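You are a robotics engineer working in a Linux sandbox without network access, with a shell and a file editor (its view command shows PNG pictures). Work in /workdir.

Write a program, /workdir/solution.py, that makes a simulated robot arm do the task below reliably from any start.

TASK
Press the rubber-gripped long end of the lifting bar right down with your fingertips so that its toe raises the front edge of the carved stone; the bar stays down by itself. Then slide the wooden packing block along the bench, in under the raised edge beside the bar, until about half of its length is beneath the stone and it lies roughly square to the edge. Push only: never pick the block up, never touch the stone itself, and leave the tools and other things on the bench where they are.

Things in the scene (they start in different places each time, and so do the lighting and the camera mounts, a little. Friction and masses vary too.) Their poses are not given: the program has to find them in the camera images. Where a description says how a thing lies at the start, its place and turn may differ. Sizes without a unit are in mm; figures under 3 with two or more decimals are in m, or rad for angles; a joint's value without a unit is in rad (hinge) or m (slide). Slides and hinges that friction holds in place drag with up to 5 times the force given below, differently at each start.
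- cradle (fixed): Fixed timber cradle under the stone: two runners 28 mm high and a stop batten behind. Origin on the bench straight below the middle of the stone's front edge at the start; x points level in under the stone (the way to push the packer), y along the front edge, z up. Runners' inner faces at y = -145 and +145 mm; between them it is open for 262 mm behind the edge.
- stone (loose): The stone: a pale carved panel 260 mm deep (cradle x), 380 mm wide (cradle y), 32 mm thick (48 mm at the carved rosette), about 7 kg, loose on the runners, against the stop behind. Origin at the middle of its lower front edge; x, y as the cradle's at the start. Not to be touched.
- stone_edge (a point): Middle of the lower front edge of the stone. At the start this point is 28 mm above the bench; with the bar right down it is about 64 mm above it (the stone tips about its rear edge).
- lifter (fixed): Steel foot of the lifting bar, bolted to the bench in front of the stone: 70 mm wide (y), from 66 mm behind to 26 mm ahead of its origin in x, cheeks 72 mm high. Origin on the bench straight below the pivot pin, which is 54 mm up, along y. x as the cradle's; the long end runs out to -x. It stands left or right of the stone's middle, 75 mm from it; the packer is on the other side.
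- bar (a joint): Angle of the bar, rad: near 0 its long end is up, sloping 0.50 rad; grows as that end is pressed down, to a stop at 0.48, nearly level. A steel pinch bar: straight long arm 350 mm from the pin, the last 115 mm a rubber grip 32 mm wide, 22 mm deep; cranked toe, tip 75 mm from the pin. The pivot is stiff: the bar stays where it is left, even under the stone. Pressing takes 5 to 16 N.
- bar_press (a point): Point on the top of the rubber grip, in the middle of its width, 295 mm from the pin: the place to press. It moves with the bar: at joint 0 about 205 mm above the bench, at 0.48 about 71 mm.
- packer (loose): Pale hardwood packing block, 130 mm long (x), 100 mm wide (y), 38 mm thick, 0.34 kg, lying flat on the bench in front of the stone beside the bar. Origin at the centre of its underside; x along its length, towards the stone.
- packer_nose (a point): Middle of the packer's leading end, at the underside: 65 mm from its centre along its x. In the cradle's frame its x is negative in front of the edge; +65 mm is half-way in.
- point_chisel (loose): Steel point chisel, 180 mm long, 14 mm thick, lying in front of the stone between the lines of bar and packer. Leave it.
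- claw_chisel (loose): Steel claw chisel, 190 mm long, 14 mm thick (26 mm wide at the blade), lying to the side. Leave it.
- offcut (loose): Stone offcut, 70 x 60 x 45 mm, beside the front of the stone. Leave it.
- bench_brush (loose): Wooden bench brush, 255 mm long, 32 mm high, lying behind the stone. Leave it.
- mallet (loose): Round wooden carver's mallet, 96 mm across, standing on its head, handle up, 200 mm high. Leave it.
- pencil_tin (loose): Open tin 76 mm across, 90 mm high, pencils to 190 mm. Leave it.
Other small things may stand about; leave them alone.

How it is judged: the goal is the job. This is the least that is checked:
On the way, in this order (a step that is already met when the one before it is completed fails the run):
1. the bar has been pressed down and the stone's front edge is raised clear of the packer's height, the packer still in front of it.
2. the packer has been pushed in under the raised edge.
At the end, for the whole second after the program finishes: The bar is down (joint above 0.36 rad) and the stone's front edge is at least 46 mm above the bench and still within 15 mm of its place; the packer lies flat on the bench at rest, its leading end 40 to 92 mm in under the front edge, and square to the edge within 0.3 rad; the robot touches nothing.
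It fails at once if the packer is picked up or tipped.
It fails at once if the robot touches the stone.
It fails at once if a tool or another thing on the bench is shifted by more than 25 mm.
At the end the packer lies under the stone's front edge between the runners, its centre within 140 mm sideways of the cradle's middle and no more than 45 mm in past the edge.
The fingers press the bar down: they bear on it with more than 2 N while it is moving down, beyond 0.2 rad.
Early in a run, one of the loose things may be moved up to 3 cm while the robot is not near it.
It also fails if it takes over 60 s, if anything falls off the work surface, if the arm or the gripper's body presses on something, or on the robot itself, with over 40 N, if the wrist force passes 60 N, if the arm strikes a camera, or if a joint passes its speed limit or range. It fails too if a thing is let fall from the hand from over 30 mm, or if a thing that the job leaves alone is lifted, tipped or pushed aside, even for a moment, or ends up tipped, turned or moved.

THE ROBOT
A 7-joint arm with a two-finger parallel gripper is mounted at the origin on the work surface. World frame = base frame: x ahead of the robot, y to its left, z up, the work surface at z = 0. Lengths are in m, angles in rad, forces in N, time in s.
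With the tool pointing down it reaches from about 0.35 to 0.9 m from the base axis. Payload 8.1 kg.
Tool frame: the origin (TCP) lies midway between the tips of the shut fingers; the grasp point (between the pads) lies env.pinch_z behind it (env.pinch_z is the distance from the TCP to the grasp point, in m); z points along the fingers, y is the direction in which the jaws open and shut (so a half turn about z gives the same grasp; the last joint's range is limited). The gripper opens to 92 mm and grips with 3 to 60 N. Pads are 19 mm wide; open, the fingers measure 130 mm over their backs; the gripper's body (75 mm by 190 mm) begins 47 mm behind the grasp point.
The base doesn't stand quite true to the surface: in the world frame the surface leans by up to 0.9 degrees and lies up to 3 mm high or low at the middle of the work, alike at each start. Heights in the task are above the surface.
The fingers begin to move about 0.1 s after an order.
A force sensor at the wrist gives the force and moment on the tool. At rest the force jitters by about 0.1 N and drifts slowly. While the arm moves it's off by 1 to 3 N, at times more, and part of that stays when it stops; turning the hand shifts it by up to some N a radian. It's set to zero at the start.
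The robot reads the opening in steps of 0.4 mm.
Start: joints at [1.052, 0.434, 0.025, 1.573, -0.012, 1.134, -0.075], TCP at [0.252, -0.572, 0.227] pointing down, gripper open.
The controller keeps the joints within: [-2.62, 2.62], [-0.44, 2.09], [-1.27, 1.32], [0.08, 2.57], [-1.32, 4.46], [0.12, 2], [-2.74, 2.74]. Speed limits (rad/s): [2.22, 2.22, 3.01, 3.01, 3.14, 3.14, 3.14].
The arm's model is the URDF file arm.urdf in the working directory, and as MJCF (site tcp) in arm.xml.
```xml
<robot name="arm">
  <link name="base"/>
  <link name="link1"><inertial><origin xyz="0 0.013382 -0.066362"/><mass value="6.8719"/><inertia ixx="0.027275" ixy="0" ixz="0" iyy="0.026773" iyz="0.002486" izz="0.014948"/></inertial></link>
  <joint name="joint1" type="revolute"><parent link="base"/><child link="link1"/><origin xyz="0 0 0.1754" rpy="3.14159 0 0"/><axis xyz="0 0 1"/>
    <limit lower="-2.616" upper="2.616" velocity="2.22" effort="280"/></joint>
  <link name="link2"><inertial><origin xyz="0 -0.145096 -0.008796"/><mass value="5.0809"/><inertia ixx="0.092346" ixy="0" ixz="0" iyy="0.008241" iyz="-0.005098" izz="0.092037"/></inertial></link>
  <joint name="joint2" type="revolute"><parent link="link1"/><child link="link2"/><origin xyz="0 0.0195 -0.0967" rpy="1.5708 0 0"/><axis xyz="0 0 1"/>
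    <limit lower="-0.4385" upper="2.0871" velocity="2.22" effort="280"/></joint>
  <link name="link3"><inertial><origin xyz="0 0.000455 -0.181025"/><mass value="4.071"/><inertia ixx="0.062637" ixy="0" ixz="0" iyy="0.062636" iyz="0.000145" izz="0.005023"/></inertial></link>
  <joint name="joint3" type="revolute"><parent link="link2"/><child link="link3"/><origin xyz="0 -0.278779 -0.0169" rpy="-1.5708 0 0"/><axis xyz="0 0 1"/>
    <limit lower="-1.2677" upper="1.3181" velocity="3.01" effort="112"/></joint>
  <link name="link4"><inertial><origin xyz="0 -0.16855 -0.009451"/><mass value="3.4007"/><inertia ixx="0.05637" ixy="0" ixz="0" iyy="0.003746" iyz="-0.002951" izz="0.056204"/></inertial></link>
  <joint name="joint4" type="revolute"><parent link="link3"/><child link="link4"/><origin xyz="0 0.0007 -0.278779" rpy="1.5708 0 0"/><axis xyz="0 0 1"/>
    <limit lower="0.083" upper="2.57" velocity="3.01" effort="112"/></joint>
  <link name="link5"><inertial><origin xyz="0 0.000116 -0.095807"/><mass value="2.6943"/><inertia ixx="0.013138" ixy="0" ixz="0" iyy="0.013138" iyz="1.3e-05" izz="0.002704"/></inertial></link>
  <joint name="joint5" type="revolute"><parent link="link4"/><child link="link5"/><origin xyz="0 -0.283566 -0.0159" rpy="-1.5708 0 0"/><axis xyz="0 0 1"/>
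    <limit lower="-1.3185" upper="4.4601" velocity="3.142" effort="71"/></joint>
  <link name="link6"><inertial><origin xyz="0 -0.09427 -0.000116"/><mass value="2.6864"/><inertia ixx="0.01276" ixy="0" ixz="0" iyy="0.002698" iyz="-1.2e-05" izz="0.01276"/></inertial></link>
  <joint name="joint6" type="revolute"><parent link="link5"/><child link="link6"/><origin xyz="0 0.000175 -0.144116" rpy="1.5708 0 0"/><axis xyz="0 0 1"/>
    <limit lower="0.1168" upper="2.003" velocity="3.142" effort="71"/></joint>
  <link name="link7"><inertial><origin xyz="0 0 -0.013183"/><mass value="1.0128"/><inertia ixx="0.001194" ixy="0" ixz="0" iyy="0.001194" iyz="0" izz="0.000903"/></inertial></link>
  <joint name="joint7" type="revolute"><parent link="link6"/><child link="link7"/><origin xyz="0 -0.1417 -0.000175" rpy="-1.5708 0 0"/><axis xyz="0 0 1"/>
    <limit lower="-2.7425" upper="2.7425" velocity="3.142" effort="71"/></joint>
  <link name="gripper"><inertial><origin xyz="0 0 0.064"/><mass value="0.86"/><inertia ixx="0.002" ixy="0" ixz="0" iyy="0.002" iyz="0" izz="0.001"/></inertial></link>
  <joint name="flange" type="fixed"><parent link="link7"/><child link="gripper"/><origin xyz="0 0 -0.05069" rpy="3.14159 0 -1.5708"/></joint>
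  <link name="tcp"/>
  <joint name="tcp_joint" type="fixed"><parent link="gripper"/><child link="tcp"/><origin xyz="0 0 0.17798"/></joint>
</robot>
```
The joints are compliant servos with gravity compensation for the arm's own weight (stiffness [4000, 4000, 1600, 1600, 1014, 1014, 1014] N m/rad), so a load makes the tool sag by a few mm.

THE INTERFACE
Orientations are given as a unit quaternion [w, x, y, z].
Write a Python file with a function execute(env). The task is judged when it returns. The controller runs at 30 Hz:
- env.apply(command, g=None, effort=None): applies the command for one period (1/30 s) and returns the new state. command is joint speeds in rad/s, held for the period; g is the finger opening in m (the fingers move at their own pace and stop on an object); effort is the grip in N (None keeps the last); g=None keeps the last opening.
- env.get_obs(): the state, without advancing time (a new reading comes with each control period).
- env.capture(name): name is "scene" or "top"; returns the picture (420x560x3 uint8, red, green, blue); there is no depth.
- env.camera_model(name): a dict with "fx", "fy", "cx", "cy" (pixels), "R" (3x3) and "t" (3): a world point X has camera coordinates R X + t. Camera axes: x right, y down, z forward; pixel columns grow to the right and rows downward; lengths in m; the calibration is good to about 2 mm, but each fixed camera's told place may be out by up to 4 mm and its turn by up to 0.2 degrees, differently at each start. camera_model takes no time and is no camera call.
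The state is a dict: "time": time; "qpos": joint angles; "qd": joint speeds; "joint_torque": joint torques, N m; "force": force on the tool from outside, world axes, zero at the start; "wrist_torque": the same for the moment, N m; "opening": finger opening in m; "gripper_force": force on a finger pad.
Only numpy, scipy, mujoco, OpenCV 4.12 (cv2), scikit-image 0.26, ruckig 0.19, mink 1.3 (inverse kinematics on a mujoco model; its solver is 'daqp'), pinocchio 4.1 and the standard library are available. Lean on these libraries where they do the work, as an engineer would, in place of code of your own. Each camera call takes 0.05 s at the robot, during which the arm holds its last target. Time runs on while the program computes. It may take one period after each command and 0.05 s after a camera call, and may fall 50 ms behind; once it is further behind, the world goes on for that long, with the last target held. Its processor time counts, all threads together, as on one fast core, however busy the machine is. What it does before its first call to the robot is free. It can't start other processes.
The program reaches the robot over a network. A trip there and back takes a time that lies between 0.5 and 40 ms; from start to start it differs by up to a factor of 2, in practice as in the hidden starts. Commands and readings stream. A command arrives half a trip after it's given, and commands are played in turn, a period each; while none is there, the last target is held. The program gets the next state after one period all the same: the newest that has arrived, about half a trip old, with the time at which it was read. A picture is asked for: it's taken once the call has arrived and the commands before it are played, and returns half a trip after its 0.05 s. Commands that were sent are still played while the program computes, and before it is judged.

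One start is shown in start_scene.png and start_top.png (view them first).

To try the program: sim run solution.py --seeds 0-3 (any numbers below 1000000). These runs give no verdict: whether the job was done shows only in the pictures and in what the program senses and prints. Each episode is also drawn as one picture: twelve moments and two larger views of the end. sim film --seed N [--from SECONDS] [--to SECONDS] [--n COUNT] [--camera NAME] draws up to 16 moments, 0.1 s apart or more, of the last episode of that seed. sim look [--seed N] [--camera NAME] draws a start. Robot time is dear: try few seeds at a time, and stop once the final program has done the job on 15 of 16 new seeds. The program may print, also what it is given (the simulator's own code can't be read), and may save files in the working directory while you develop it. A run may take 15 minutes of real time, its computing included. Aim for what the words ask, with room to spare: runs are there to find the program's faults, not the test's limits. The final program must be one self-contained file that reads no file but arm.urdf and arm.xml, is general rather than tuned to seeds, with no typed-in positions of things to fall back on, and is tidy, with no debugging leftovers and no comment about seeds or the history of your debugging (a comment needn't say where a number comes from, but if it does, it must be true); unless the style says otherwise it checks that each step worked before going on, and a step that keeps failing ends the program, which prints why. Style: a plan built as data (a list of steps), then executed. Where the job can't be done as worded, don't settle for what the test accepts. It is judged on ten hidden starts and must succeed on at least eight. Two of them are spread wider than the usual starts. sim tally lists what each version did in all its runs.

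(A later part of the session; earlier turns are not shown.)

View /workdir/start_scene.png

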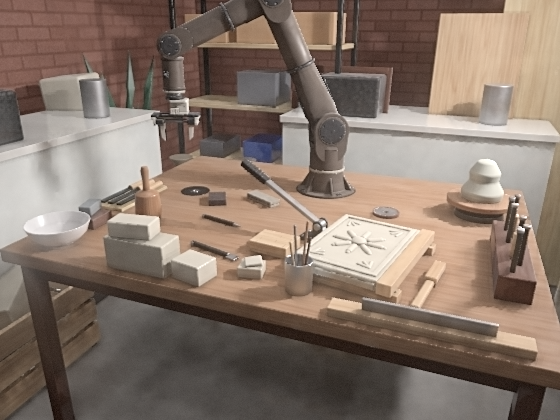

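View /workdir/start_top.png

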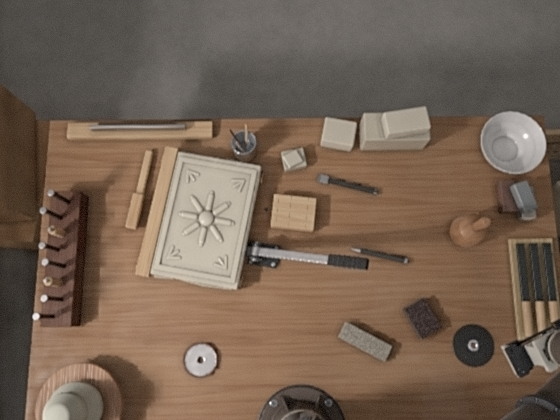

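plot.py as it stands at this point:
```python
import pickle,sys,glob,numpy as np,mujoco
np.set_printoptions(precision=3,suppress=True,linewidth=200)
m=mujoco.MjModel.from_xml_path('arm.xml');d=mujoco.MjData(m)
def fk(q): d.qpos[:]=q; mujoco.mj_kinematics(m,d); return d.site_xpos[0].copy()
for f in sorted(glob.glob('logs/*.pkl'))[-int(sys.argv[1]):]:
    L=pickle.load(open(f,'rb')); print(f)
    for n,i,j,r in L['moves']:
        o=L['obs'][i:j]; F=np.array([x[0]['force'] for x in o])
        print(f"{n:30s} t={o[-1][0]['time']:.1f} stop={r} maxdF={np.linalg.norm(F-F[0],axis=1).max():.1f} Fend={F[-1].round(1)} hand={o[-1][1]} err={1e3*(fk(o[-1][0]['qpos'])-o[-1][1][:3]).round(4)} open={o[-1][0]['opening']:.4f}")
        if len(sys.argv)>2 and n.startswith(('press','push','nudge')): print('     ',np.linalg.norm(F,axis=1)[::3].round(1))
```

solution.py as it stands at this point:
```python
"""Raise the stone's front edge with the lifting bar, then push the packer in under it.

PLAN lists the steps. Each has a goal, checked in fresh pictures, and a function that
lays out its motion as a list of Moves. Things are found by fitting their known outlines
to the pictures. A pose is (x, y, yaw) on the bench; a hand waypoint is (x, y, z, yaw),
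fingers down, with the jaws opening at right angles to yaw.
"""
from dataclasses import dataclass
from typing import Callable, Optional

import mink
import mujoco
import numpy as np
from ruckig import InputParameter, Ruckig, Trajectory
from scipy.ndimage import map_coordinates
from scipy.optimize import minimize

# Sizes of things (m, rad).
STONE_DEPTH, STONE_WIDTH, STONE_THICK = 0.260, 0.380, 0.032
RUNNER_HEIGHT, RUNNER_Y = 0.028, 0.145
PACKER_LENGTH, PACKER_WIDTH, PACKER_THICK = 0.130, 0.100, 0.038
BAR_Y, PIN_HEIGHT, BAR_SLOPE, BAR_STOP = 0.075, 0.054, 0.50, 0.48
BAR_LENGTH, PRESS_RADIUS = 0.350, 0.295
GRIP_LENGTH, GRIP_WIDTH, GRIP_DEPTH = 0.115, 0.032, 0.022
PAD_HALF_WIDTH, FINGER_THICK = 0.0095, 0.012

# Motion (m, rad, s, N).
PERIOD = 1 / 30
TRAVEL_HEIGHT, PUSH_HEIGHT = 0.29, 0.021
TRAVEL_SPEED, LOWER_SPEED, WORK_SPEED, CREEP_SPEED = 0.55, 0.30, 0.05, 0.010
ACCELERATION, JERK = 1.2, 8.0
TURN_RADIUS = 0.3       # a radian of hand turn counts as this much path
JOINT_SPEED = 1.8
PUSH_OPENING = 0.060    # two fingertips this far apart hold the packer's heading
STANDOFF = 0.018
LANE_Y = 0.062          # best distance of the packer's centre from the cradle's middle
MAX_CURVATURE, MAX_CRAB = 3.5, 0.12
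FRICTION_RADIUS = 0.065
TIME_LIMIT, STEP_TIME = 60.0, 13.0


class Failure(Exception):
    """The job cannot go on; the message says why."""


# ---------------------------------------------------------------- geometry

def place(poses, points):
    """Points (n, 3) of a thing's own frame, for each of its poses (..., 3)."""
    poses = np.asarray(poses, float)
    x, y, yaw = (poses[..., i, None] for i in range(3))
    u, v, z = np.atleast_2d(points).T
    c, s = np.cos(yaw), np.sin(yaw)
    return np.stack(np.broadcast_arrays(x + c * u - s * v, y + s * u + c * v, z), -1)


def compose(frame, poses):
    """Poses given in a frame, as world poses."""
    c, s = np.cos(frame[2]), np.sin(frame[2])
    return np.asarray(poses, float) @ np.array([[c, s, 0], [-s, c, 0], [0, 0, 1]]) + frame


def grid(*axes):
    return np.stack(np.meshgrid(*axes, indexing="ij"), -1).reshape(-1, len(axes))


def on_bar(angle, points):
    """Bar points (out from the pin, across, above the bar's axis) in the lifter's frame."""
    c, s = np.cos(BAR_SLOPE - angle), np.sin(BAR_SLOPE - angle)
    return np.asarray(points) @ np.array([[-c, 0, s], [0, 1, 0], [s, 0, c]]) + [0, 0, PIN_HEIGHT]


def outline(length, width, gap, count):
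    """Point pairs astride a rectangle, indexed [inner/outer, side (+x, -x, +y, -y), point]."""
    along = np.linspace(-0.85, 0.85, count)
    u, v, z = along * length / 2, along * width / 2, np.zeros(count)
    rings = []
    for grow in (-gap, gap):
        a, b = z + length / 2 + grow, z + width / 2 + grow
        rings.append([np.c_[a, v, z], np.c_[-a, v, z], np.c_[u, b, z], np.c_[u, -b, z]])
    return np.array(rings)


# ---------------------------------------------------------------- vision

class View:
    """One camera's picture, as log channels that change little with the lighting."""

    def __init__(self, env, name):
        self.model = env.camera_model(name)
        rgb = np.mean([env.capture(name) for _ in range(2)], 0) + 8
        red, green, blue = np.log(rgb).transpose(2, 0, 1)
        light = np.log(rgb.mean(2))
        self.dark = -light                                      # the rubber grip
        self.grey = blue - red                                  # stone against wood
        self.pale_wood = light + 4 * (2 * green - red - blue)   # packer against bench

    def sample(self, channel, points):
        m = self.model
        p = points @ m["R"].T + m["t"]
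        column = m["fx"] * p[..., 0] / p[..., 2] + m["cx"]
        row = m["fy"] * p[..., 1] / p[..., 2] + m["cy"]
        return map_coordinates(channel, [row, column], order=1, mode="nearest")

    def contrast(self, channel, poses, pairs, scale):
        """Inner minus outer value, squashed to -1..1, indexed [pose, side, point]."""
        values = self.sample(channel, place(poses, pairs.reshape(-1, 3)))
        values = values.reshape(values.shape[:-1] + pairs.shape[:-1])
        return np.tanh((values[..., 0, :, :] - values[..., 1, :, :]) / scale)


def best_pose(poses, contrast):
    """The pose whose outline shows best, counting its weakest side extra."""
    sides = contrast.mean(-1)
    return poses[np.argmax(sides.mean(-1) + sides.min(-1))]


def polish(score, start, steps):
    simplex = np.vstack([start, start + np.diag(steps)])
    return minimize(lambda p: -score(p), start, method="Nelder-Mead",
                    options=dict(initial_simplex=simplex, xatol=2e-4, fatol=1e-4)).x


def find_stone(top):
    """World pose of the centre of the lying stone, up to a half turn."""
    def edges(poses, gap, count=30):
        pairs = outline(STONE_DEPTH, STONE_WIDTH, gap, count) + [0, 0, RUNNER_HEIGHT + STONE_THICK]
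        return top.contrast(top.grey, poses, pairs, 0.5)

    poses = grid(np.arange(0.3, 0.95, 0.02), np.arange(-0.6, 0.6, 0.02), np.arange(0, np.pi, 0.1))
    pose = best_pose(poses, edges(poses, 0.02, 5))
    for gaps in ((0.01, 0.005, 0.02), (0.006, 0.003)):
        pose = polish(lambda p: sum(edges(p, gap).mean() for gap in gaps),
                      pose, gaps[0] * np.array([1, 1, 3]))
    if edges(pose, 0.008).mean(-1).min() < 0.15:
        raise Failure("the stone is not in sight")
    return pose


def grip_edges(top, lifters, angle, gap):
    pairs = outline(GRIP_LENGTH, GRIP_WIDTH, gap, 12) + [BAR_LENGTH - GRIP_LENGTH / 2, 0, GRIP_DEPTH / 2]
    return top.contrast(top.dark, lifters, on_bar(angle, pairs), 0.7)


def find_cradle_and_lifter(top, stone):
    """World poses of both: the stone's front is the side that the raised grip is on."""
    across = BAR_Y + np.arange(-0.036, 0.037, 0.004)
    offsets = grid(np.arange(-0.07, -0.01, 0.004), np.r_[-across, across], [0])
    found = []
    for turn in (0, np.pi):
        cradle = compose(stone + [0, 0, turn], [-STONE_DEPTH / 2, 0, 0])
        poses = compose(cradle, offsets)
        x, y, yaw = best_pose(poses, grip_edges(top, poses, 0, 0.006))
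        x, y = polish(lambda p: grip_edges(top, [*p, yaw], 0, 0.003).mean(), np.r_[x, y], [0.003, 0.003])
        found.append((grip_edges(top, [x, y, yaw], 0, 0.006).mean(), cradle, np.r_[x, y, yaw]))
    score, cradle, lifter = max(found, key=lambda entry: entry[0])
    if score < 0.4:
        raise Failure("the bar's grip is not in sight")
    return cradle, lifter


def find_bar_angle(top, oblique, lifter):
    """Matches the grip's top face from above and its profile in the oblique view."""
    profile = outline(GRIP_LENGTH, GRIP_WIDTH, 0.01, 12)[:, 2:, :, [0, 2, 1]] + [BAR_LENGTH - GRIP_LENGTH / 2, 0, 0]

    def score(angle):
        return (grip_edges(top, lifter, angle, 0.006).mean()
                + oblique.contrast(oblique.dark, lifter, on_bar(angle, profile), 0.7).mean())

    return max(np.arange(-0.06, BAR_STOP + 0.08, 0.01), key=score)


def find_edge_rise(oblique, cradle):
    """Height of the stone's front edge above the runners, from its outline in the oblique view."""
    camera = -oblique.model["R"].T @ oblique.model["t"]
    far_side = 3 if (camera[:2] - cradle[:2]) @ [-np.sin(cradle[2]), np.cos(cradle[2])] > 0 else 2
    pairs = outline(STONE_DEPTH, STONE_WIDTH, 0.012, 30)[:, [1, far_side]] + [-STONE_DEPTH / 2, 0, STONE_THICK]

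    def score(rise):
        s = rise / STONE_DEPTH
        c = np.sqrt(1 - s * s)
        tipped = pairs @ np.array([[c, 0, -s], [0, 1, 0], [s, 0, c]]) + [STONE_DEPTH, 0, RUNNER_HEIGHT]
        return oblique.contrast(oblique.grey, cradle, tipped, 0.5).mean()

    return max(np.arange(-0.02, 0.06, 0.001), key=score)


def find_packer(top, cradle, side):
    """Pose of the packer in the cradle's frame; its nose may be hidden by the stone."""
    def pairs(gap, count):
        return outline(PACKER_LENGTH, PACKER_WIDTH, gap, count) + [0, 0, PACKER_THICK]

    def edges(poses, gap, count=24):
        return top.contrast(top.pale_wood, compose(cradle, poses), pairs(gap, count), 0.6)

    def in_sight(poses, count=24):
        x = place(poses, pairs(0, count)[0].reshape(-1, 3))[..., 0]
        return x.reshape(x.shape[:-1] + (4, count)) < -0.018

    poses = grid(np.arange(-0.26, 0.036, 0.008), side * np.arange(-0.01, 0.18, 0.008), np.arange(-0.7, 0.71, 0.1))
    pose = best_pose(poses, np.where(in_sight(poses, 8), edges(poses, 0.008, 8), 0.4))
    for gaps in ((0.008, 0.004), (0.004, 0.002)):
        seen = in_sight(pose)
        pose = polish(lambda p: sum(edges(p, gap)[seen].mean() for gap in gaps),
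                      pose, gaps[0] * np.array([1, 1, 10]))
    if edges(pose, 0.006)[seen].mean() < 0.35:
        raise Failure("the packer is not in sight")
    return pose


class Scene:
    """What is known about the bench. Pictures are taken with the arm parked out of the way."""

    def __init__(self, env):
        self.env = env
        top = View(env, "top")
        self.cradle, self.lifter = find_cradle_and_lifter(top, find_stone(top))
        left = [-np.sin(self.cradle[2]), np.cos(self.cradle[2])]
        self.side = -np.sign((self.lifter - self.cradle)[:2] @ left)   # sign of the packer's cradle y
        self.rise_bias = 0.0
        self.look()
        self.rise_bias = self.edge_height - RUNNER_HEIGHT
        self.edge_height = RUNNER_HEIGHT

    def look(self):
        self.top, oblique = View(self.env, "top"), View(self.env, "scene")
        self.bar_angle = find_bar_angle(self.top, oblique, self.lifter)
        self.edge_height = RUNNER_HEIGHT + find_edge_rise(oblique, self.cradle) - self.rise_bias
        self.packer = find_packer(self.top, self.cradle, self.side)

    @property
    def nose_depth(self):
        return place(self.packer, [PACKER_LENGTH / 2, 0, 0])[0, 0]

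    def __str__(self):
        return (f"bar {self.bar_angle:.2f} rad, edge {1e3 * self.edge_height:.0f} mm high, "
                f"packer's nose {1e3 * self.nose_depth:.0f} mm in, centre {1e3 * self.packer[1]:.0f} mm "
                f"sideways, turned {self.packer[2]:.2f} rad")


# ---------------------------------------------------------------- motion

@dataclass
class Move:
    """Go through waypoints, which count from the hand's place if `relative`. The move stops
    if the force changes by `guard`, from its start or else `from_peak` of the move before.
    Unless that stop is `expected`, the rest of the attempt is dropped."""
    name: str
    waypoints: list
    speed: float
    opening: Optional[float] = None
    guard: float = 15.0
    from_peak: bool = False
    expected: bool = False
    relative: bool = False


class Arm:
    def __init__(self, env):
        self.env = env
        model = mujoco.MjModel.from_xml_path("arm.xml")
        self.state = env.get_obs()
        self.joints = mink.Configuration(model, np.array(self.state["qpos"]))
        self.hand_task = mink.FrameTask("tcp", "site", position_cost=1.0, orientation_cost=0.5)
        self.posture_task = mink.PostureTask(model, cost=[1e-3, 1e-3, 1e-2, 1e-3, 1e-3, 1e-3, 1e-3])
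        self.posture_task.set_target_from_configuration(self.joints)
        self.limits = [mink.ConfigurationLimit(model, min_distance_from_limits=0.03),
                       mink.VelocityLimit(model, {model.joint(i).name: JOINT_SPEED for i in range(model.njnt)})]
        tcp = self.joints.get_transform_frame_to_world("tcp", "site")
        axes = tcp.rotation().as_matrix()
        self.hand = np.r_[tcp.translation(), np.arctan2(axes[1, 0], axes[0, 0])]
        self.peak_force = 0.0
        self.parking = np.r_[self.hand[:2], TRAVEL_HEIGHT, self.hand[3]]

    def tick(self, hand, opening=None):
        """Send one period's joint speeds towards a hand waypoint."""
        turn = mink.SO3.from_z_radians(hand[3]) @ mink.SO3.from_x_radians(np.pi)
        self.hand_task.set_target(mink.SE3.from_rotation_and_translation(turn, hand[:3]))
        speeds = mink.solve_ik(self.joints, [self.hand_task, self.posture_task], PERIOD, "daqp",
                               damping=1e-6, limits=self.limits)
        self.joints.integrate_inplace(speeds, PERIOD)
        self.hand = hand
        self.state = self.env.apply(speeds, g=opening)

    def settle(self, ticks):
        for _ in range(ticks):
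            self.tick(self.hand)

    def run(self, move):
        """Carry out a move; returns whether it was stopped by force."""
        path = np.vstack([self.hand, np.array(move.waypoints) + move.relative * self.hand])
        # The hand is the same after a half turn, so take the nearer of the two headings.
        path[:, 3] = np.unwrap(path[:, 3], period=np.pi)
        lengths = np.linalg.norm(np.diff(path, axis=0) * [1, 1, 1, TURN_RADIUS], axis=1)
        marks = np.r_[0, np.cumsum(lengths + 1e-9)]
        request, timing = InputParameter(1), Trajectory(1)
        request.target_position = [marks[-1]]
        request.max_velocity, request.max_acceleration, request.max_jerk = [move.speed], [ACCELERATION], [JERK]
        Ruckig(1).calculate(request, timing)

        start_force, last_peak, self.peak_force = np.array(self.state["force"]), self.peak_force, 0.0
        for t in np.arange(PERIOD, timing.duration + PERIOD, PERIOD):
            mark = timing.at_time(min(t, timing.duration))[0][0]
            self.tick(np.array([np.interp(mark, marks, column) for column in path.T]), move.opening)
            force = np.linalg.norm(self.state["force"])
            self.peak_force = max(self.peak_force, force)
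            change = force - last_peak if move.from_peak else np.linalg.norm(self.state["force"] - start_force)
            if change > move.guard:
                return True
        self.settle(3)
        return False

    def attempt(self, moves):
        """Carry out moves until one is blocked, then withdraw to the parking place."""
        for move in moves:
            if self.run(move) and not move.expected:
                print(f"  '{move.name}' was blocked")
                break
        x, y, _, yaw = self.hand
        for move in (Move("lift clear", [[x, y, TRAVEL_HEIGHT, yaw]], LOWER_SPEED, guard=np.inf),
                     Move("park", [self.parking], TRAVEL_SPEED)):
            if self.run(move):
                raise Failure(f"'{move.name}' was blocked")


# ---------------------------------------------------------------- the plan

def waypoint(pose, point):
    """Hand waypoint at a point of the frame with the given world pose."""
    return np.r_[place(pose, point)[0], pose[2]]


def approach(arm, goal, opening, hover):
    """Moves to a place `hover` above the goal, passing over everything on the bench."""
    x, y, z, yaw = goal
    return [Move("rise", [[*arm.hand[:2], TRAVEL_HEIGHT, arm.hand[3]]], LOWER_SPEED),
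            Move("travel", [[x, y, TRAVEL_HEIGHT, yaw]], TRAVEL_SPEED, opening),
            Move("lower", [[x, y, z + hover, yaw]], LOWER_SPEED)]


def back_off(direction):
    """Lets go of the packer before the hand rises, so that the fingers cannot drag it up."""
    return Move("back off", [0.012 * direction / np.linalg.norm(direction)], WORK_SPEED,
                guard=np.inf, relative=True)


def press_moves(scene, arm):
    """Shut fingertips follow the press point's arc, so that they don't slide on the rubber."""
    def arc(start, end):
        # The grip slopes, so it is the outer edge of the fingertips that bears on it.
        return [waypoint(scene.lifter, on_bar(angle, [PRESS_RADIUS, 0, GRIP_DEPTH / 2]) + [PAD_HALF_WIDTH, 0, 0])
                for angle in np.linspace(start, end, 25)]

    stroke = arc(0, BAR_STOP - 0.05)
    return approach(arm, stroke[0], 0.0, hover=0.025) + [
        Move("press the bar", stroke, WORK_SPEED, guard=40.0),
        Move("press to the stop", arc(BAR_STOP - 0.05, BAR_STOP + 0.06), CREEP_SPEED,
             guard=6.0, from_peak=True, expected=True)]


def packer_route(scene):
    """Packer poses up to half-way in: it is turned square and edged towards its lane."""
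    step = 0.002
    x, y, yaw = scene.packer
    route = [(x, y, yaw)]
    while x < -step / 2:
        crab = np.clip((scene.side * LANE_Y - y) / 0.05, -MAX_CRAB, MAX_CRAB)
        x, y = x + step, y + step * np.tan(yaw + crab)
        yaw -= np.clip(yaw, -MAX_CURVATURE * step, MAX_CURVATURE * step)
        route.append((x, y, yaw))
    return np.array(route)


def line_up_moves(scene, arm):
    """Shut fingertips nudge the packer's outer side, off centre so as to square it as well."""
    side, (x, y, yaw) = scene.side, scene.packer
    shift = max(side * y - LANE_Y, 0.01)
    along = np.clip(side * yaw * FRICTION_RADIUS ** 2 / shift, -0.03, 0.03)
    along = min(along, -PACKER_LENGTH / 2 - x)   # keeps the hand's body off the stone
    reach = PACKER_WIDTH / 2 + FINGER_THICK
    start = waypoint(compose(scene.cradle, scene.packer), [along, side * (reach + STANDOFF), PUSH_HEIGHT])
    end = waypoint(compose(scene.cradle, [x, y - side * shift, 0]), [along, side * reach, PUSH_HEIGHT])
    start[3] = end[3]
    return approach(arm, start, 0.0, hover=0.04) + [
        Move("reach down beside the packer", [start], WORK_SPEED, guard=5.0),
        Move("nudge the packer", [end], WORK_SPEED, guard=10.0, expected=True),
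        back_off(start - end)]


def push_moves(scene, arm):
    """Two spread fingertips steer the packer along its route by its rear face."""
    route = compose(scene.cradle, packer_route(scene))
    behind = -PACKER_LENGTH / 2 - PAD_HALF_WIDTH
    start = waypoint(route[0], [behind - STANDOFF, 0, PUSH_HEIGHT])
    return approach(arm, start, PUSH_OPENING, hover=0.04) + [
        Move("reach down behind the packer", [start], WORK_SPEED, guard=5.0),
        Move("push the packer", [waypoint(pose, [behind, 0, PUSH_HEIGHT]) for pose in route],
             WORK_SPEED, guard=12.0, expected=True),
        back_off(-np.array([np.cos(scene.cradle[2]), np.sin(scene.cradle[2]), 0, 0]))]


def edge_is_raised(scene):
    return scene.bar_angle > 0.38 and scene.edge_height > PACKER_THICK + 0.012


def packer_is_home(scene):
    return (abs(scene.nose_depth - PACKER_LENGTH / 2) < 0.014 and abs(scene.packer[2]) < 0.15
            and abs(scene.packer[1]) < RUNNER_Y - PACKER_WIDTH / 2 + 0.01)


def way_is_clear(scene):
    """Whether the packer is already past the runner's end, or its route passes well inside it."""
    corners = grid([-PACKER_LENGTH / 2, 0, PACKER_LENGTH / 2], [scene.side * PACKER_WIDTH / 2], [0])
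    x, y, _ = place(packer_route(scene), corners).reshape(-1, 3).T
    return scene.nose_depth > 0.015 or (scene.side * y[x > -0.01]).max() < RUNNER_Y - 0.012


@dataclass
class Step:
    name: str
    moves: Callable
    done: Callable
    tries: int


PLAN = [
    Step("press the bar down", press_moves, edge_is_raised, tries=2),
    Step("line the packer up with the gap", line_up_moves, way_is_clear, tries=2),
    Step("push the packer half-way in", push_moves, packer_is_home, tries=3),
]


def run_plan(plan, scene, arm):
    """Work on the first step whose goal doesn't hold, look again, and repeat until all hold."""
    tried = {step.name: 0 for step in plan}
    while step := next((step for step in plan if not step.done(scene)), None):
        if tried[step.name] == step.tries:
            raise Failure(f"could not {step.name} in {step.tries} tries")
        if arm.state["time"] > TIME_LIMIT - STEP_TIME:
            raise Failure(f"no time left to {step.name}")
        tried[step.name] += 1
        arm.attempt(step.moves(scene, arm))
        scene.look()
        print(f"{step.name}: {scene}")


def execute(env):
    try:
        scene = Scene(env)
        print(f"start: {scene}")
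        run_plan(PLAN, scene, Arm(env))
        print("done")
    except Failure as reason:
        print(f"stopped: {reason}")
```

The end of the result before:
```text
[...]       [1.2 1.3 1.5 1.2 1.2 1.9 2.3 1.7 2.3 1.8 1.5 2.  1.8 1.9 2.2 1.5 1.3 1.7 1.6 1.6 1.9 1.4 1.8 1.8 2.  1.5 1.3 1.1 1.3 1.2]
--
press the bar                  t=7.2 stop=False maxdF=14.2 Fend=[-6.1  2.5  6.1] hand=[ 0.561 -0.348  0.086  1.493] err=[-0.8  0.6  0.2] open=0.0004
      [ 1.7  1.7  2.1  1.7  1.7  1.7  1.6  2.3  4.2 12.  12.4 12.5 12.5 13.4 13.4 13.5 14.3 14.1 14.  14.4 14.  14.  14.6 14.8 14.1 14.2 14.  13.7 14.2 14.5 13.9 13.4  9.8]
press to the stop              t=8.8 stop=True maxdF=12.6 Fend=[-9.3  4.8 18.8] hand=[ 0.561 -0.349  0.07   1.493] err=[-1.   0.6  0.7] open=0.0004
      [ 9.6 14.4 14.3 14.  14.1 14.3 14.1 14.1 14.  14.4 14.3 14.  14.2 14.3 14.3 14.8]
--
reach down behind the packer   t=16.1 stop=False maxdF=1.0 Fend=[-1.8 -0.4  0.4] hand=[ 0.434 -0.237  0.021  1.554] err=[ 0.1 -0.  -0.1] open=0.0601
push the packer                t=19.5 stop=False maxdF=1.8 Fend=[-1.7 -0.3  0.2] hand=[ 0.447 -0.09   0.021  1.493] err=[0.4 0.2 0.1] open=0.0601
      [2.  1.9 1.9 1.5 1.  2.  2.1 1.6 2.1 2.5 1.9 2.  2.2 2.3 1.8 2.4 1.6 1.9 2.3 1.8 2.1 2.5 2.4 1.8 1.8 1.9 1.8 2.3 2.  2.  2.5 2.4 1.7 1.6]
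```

```bash
cd /workdir; python3 - <<'E'
s=open('solution.py').read()
a=s.index("def line_up_moves"); b=s.index("def push_moves")
s=s[:a]+'''def line_up_moves(scene, arm):
    """Shut fingertips nudge the packer's outer side, off centre so as to square it as well."""
    side, (x, y, yaw) = scene.side, scene.packer
    packer = compose(scene.cradle, scene.packer)
    shift = max(side * y - LANE_Y, 0.01)
    reach = PACKER_WIDTH / 2 + FINGER_THICK
    best_along = np.clip(side * yaw * FRICTION_RADIUS ** 2 / shift, -0.03, 0.03)
    spots = [(along, standoff) for along, standoff in grid(np.arange(-0.04, 0.041, 0.005), [STANDOFF, STANDOFF / 2])
             if x + along < -PACKER_LENGTH / 2   # keeps the hand's body off the stone
             and scene.has_room(compose(packer, [along, side * (reach + standoff), 0]))]
    if not spots:
        raise Failure("there is no room for the fingers beside the packer")
    along, standoff = min(spots, key=lambda spot: abs(spot[0] - best_along) - spot[1])
    start = waypoint(packer, [along, side * (reach + standoff), PUSH_HEIGHT])
    end = waypoint(compose(scene.cradle, [x, y - side * shift, 0]), [along, side * reach, PUSH_HEIGHT])
    start[3] = end[3]
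    return approach(arm, start, 0.0, hover=0.035) + [
        Move("reach down beside the packer", [start], REACH_SPEED, guard=5.0),
        Move("nudge the packer", [end], WORK_SPEED, guard=10.0, expected=True),
        back_off(start - end)]


'''+s[b:]
s=s.replace('''    @property
    def nose_depth''','''    def has_room(self, pose):
        """Whether shut fingertips would come down clear of stone and steel at a world pose."""
        across = np.linspace(-1, 1, 9)
        footprint = grid(across * (PAD_HALF_WIDTH + 0.006), across * (FINGER_THICK + 0.006), [PACKER_THICK])
        surroundings = grid(np.arange(-0.4, 0, 0.02), np.arange(-0.2, 0.2, 0.02), [0])
        bench = np.median(self.top.sample(self.top.grey, place(self.cradle, surroundings)))
        return np.mean(self.top.sample(self.top.grey, place(pose, footprint)) > bench + 0.25) < 0.03

    @property
    def nose_depth''')
s=s.replace('''PUSH_OPENING, hover=0.04) + [
        Move("reach down behind the packer", [start], WORK_SPEED''','''PUSH_OPENING, hover=0.035) + [
        Move("reach down behind the packer", [start], REACH_SPEED''')
s=s.replace("TRAVEL_SPEED, LOWER_SPEED, WORK_SPEED, CREEP_SPEED = 0.55, 0.30, 0.05, 0.010","TRAVEL_SPEED, LOWER_SPEED, WORK_SPEED, REACH_SPEED, CREEP_SPEED = 0.55, 0.30, 0.05, 0.025, 0.010")
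open('solution.py','w').write(s)
E
cat > shove_tail.py <<'E'

def shove_moves(scene, arm):
    scene.shoved=True
    side=scene.side; p=compose(scene.cradle,scene.packer); r=PACKER_WIDTH/2+FINGER_THICK
    a=waypoint(p,[0,-side*(r+0.012),PUSH_HEIGHT]); b=waypoint(p,[0,-side*(r-0.032),PUSH_HEIGHT])
    return approach(arm,a,0.0,hover=0.035)+[Move("reach",[a],REACH_SPEED,guard=5.),Move("nudge out",[b],WORK_SPEED),back_off(a-b)]
PLAN.insert(1,Step("TEST shove",shove_moves,lambda s:hasattr(s,'shoved'),1))
E
cat solution.py shove_tail.py rec_tail.py > dev_shove.py; sim run dev_shove.py --seeds 5-5;  sim run dev_shove.py --seeds 11-11; python3 plot.py 2 v | grep -A1 -E "^(nudge|push|reach)" | cut -c1-260
```

```text
seed 5: ran (48.03 s, 1.24 s of it while the program computed)
  peaks (forces smoothed over 0.04 s; joint_speed as a share of its limit): {'wrist_N': 18.95, 'joint_speed': 0.59}
  printed:
    start: bar 0.02 rad, edge 28 mm high, packer's nose -49 mm in, centre 85 mm sideways, turned 0.02 rad
    press the bar down: bar 0.51 rad, edge 66 mm high, packer's nose -49 mm in, centre 85 mm sideways, turned 0.02 rad
    TEST shove: bar 0.51 rad, edge 66 mm high, packer's nose -50 mm in, centre 123 mm sideways, turned 0.01 rad
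    line the packer up with the gap: bar 0.51 rad, edge 66 mm high, packer's nose -50 mm in, centre 56 mm sideways, turned -0.00 rad
    push the packer half-way in: bar 0.51 rad, edge 66 mm high, packer's nose 65 mm in, centre 62 mm sideways, turned 0.01 rad
    done
seed 5 drawn, picture: /workdir/pics/film_20_5.png
1 run
seed 11: ran (46.07 s, 1.21 s of it while the program computed)
  peaks (forces smoothed over 0.04 s; joint_speed as a share of its limit): {'wrist_N': 23.65, 'joint_speed': 0.43}
  printed:
    start: bar 0.04 rad, edge 28 mm high, packer's nose -50 mm in, centre -80 mm sideways, turned 0.18 rad
    press the bar down: bar 0.50 rad, edge 64 mm high, packer's nose -50 mm in, centre -80 mm sideways, turned 0.19 rad
    TEST shove: bar 0.50 rad, edge 64 mm high, packer's nose -44 mm in, centre -112 mm sideways, turned 0.17 rad
    line the packer up with the gap: bar 0.50 rad, edge 65 mm high, packer's nose -44 mm in, centre -51 mm sideways, turned -0.07 rad
    push the packer half-way in: bar 0.50 rad, edge 64 mm high, packer's nose 67 mm in, centre -60 mm sideways, turned 0.00 rad
    done
seed 11 drawn, picture: /workdir/pics/film_21_11.png
1 run
reach                          t=17.9 stop=False maxdF=1.1 Fend=[-0.5 -1.  -0.4] hand=[0.574 0.006 0.021 1.478] err=[ 0.1  0.  -0.1] open=0.0004
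nudge out                      t=19.0 stop=False maxdF=2.1 Fend=[-0.3 -0.8  0.1] hand=[0.53  0.01  0.021 1.478] err=[0.2 0.1 0.2] open=0.0004
      [1.2 1.1 1.2 1.4 0.8 1.3 1.9 1.5 1.3 1.5 0.9 1. ]
--
reach down beside the packer   t=28.4 stop=False maxdF=1.0 Fend=[-0.4 -0.9 -0.2] hand=[0.383 0.024 0.021 1.46 ] err=[0.3 0.1 0.1] open=0.0004
nudge the packer               t=30.2 stop=False maxdF=1.8 Fend=[-0.5 -0.8 -0. ] hand=[0.462 0.017 0.021 1.46 ] err=[0.5 0.  0.1] open=0.0004
      [1.1 1.2 1.1 1.8 2.4 1.8 2.  2.3 2.3 1.5 2.  1.5 1.4 1.4 1.8 1.7 1.1 1.  0.9]
--
reach down behind the packer   t=39.5 stop=False maxdF=0.9 Fend=[-0.6 -1.  -0. ] hand=[ 0.518 -0.083  0.021  1.457] err=[ 0.2  0.  -0. ] open=0.0601
push the packer                t=42.4 stop=False maxdF=1.4 Fend=[-0.8 -1.1 -0. ] hand=[0.528 0.049 0.021 1.46 ] err=[0.2 0.3 0.1] open=0.0601
      [1.2 1.2 0.8 1.1 1.1 1.9 2.2 1.5 1.8 2.3 1.9 1.8 1.  2.1 2.2 2.  1.6 1.5 1.5 1.8 1.7 2.1 1.8 1.9 1.5 1.7 1.9 1.6 1.2 1.4]
--
reach                          t=16.6 stop=False maxdF=0.9 Fend=[0.6 0.1 0. ] hand=[ 0.489 -0.112  0.021  1.564] err=[ 0.2 -0.  -0. ] open=0.0004
nudge out                      t=17.8 stop=False maxdF=1.1 Fend=[0.9 0.2 0.2] hand=[ 0.533 -0.113  0.021  1.564] err=[ 0.4 -0.   0. ] open=0.0004
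      [0.7 0.3 1.5 0.7 0.5 0.7 0.3 0.5 0.3 0.8 0.8 0.9]
--
reach down beside the packer   t=27.0 stop=False maxdF=1.0 Fend=[0.6 0.1 0.2] hand=[ 0.675 -0.13   0.021  1.379] err=[-0.   0.  -0.2] open=0.0004
nudge the packer               t=28.6 stop=False maxdF=2.2 Fend=[0.4 0.4 0.2] hand=[ 0.604 -0.13   0.021  1.379] err=[ 0.  -0.1  0.1] open=0.0004
      [0.8 0.8 1.1 1.3 1.1 1.  1.5 1.5 1.2 1.6 1.4 1.5 1.2 1.7 1.1 0.9 0.5]
--
reach down behind the packer   t=37.6 stop=False maxdF=0.9 Fend=[0.4 0.2 0.4] hand=[ 0.511 -0.192  0.021  1.313] err=[ 0.1 -0.  -0. ] open=0.0601
push the packer                t=40.6 stop=False maxdF=1.6 Fend=[0.4 0.1 0.2] hand=[ 0.551 -0.071  0.021  1.379] err=[0.3 0.2 0.1] open=0.0601
      [0.7 0.7 1.  0.6 0.2 0.5 1.2 1.  0.8 0.5 1.1 1.  0.3 0.6 1.2 1.4 0.9 0.6 0.8 1.  0.6 0.2 0.8 1.  0.6 0.6 0.5 0.8 0.3 0.5]
```

```bash
cd /workdir; python3 - <<'E'
s=open('solution.py').read()
s=s.replace("0.0095, 0.012","0.0095, 0.018")
s=s.replace('''    route = compose(scene.cradle, packer_route(scene))
''','''    if scene.nose_depth > PACKER_LENGTH / 2:
        raise Failure("the packer is too far in for another push to correct it")
    route = compose(scene.cradle, packer_route(scene))
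''')
s=s.replace("(abs(scene.nose_depth - PACKER_LENGTH / 2) < 0.014 and","(0.052 < scene.nose_depth < 0.083 and")
s=s.replace('''        self.settle(3)
        return False''','''        for _ in range(SETTLE_TICKS):
            self.tick(self.hand)
        if np.linalg.norm(self.hand_task.compute_error(self.joints)[:3]) > 0.005:
            raise Failure(f"'{move.name}' ends out of the arm's reach")
        return False''')
s=s.replace('''    def settle(self, ticks):
        for _ in range(ticks):
            self.tick(self.hand)

''','')
s=s.replace("PERIOD = 1 / 30\n","PERIOD, SETTLE_TICKS = 1 / 30, 3\n")
s=s.replace("FRICTION_RADIUS = 0.065\n","FRICTION_RADIUS = 0.065  # sets how fast an off-centre push turns the packer\n")
s=s.replace("MAX_CURVATURE, MAX_CRAB = 3.5, 0.12\n","MAX_CURVATURE = 3.5     # rad/m: the packer's turn while it is pushed\nMAX_CRAB = 0.12         # rad between the packer's heading and its travel\n")
s=s.replace("        self.rise_bias = 0.0\n","        # The stone lies on the runners now, so any rise seen is the camera's own error.\n        self.rise_bias = 0.0\n")
open('solution.py','w').write(s)
E
for s in $(seq 25 70); do p=$(sim look --seed $s --camera top | awk '{print $2}'); mv $p looks/top_$s.png; done
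cat > marg.py <<'E'
import pickle,numpy as np,cv2,solution as S
np.set_printoptions(precision=3,suppress=True,linewidth=200)
m=pickle.load(open('cal/2.pkl','rb'))['top_m']
class E:
    def __init__(s,im): s.im=im
    def camera_model(s,n): return m
    def capture(s,n): return s.im
R=[]
for k in range(1,71):
    top=S.View(E(cv2.imread(f'looks/top_{k}.png')[...,::-1]),'top')
    try:
        st=S.find_stone(top); cr,li=S.find_cradle_and_lifter(top,st)
        l=np.array([[np.cos(cr[2]),np.sin(cr[2])],[-np.sin(cr[2]),np.cos(cr[2])]])@(li-cr)[:2]
        pk=S.find_packer(top,cr,-np.sign(l[1]))
    except S.Failure as e: print(k,e); continue
    a=top.contrast(top.grey,st,S.outline(.26,.38,.008,30)+[0,0,.06],.5).mean(-1).min()
    b=S.grip_edges(top,li,0,.006).mean()
    c=top.contrast(top.pale_wood,S.compose(cr,pk),S.outline(.13,.1,.006,24)+[0,0,.038],.6).mean()
    R.append([*cr,l[0],abs(l[1]),pk[0],abs(pk[1]),pk[2],a,b,c])
R=np.array(R); print('cr x y yaw | lifter x |y| | packer | scores');print(R.min(0));print(np.median(R,0));print(R.max(0))
E
python3 marg.py
```

View /workdir/pics/film_21_11.png

```text
cr x y yaw | lifter x |y| | packer | scores
[ 0.48  -0.06   1.349 -0.047  0.061 -0.138  0.063 -0.206  0.209  0.503  0.628]
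[ 0.534  0.12   1.488 -0.038  0.073 -0.111  0.073 -0.018  0.356  0.751  0.835]
[ 0.642  0.224  1.693 -0.029  0.086 -0.092  0.088  0.194  0.434  0.897  0.931]
```

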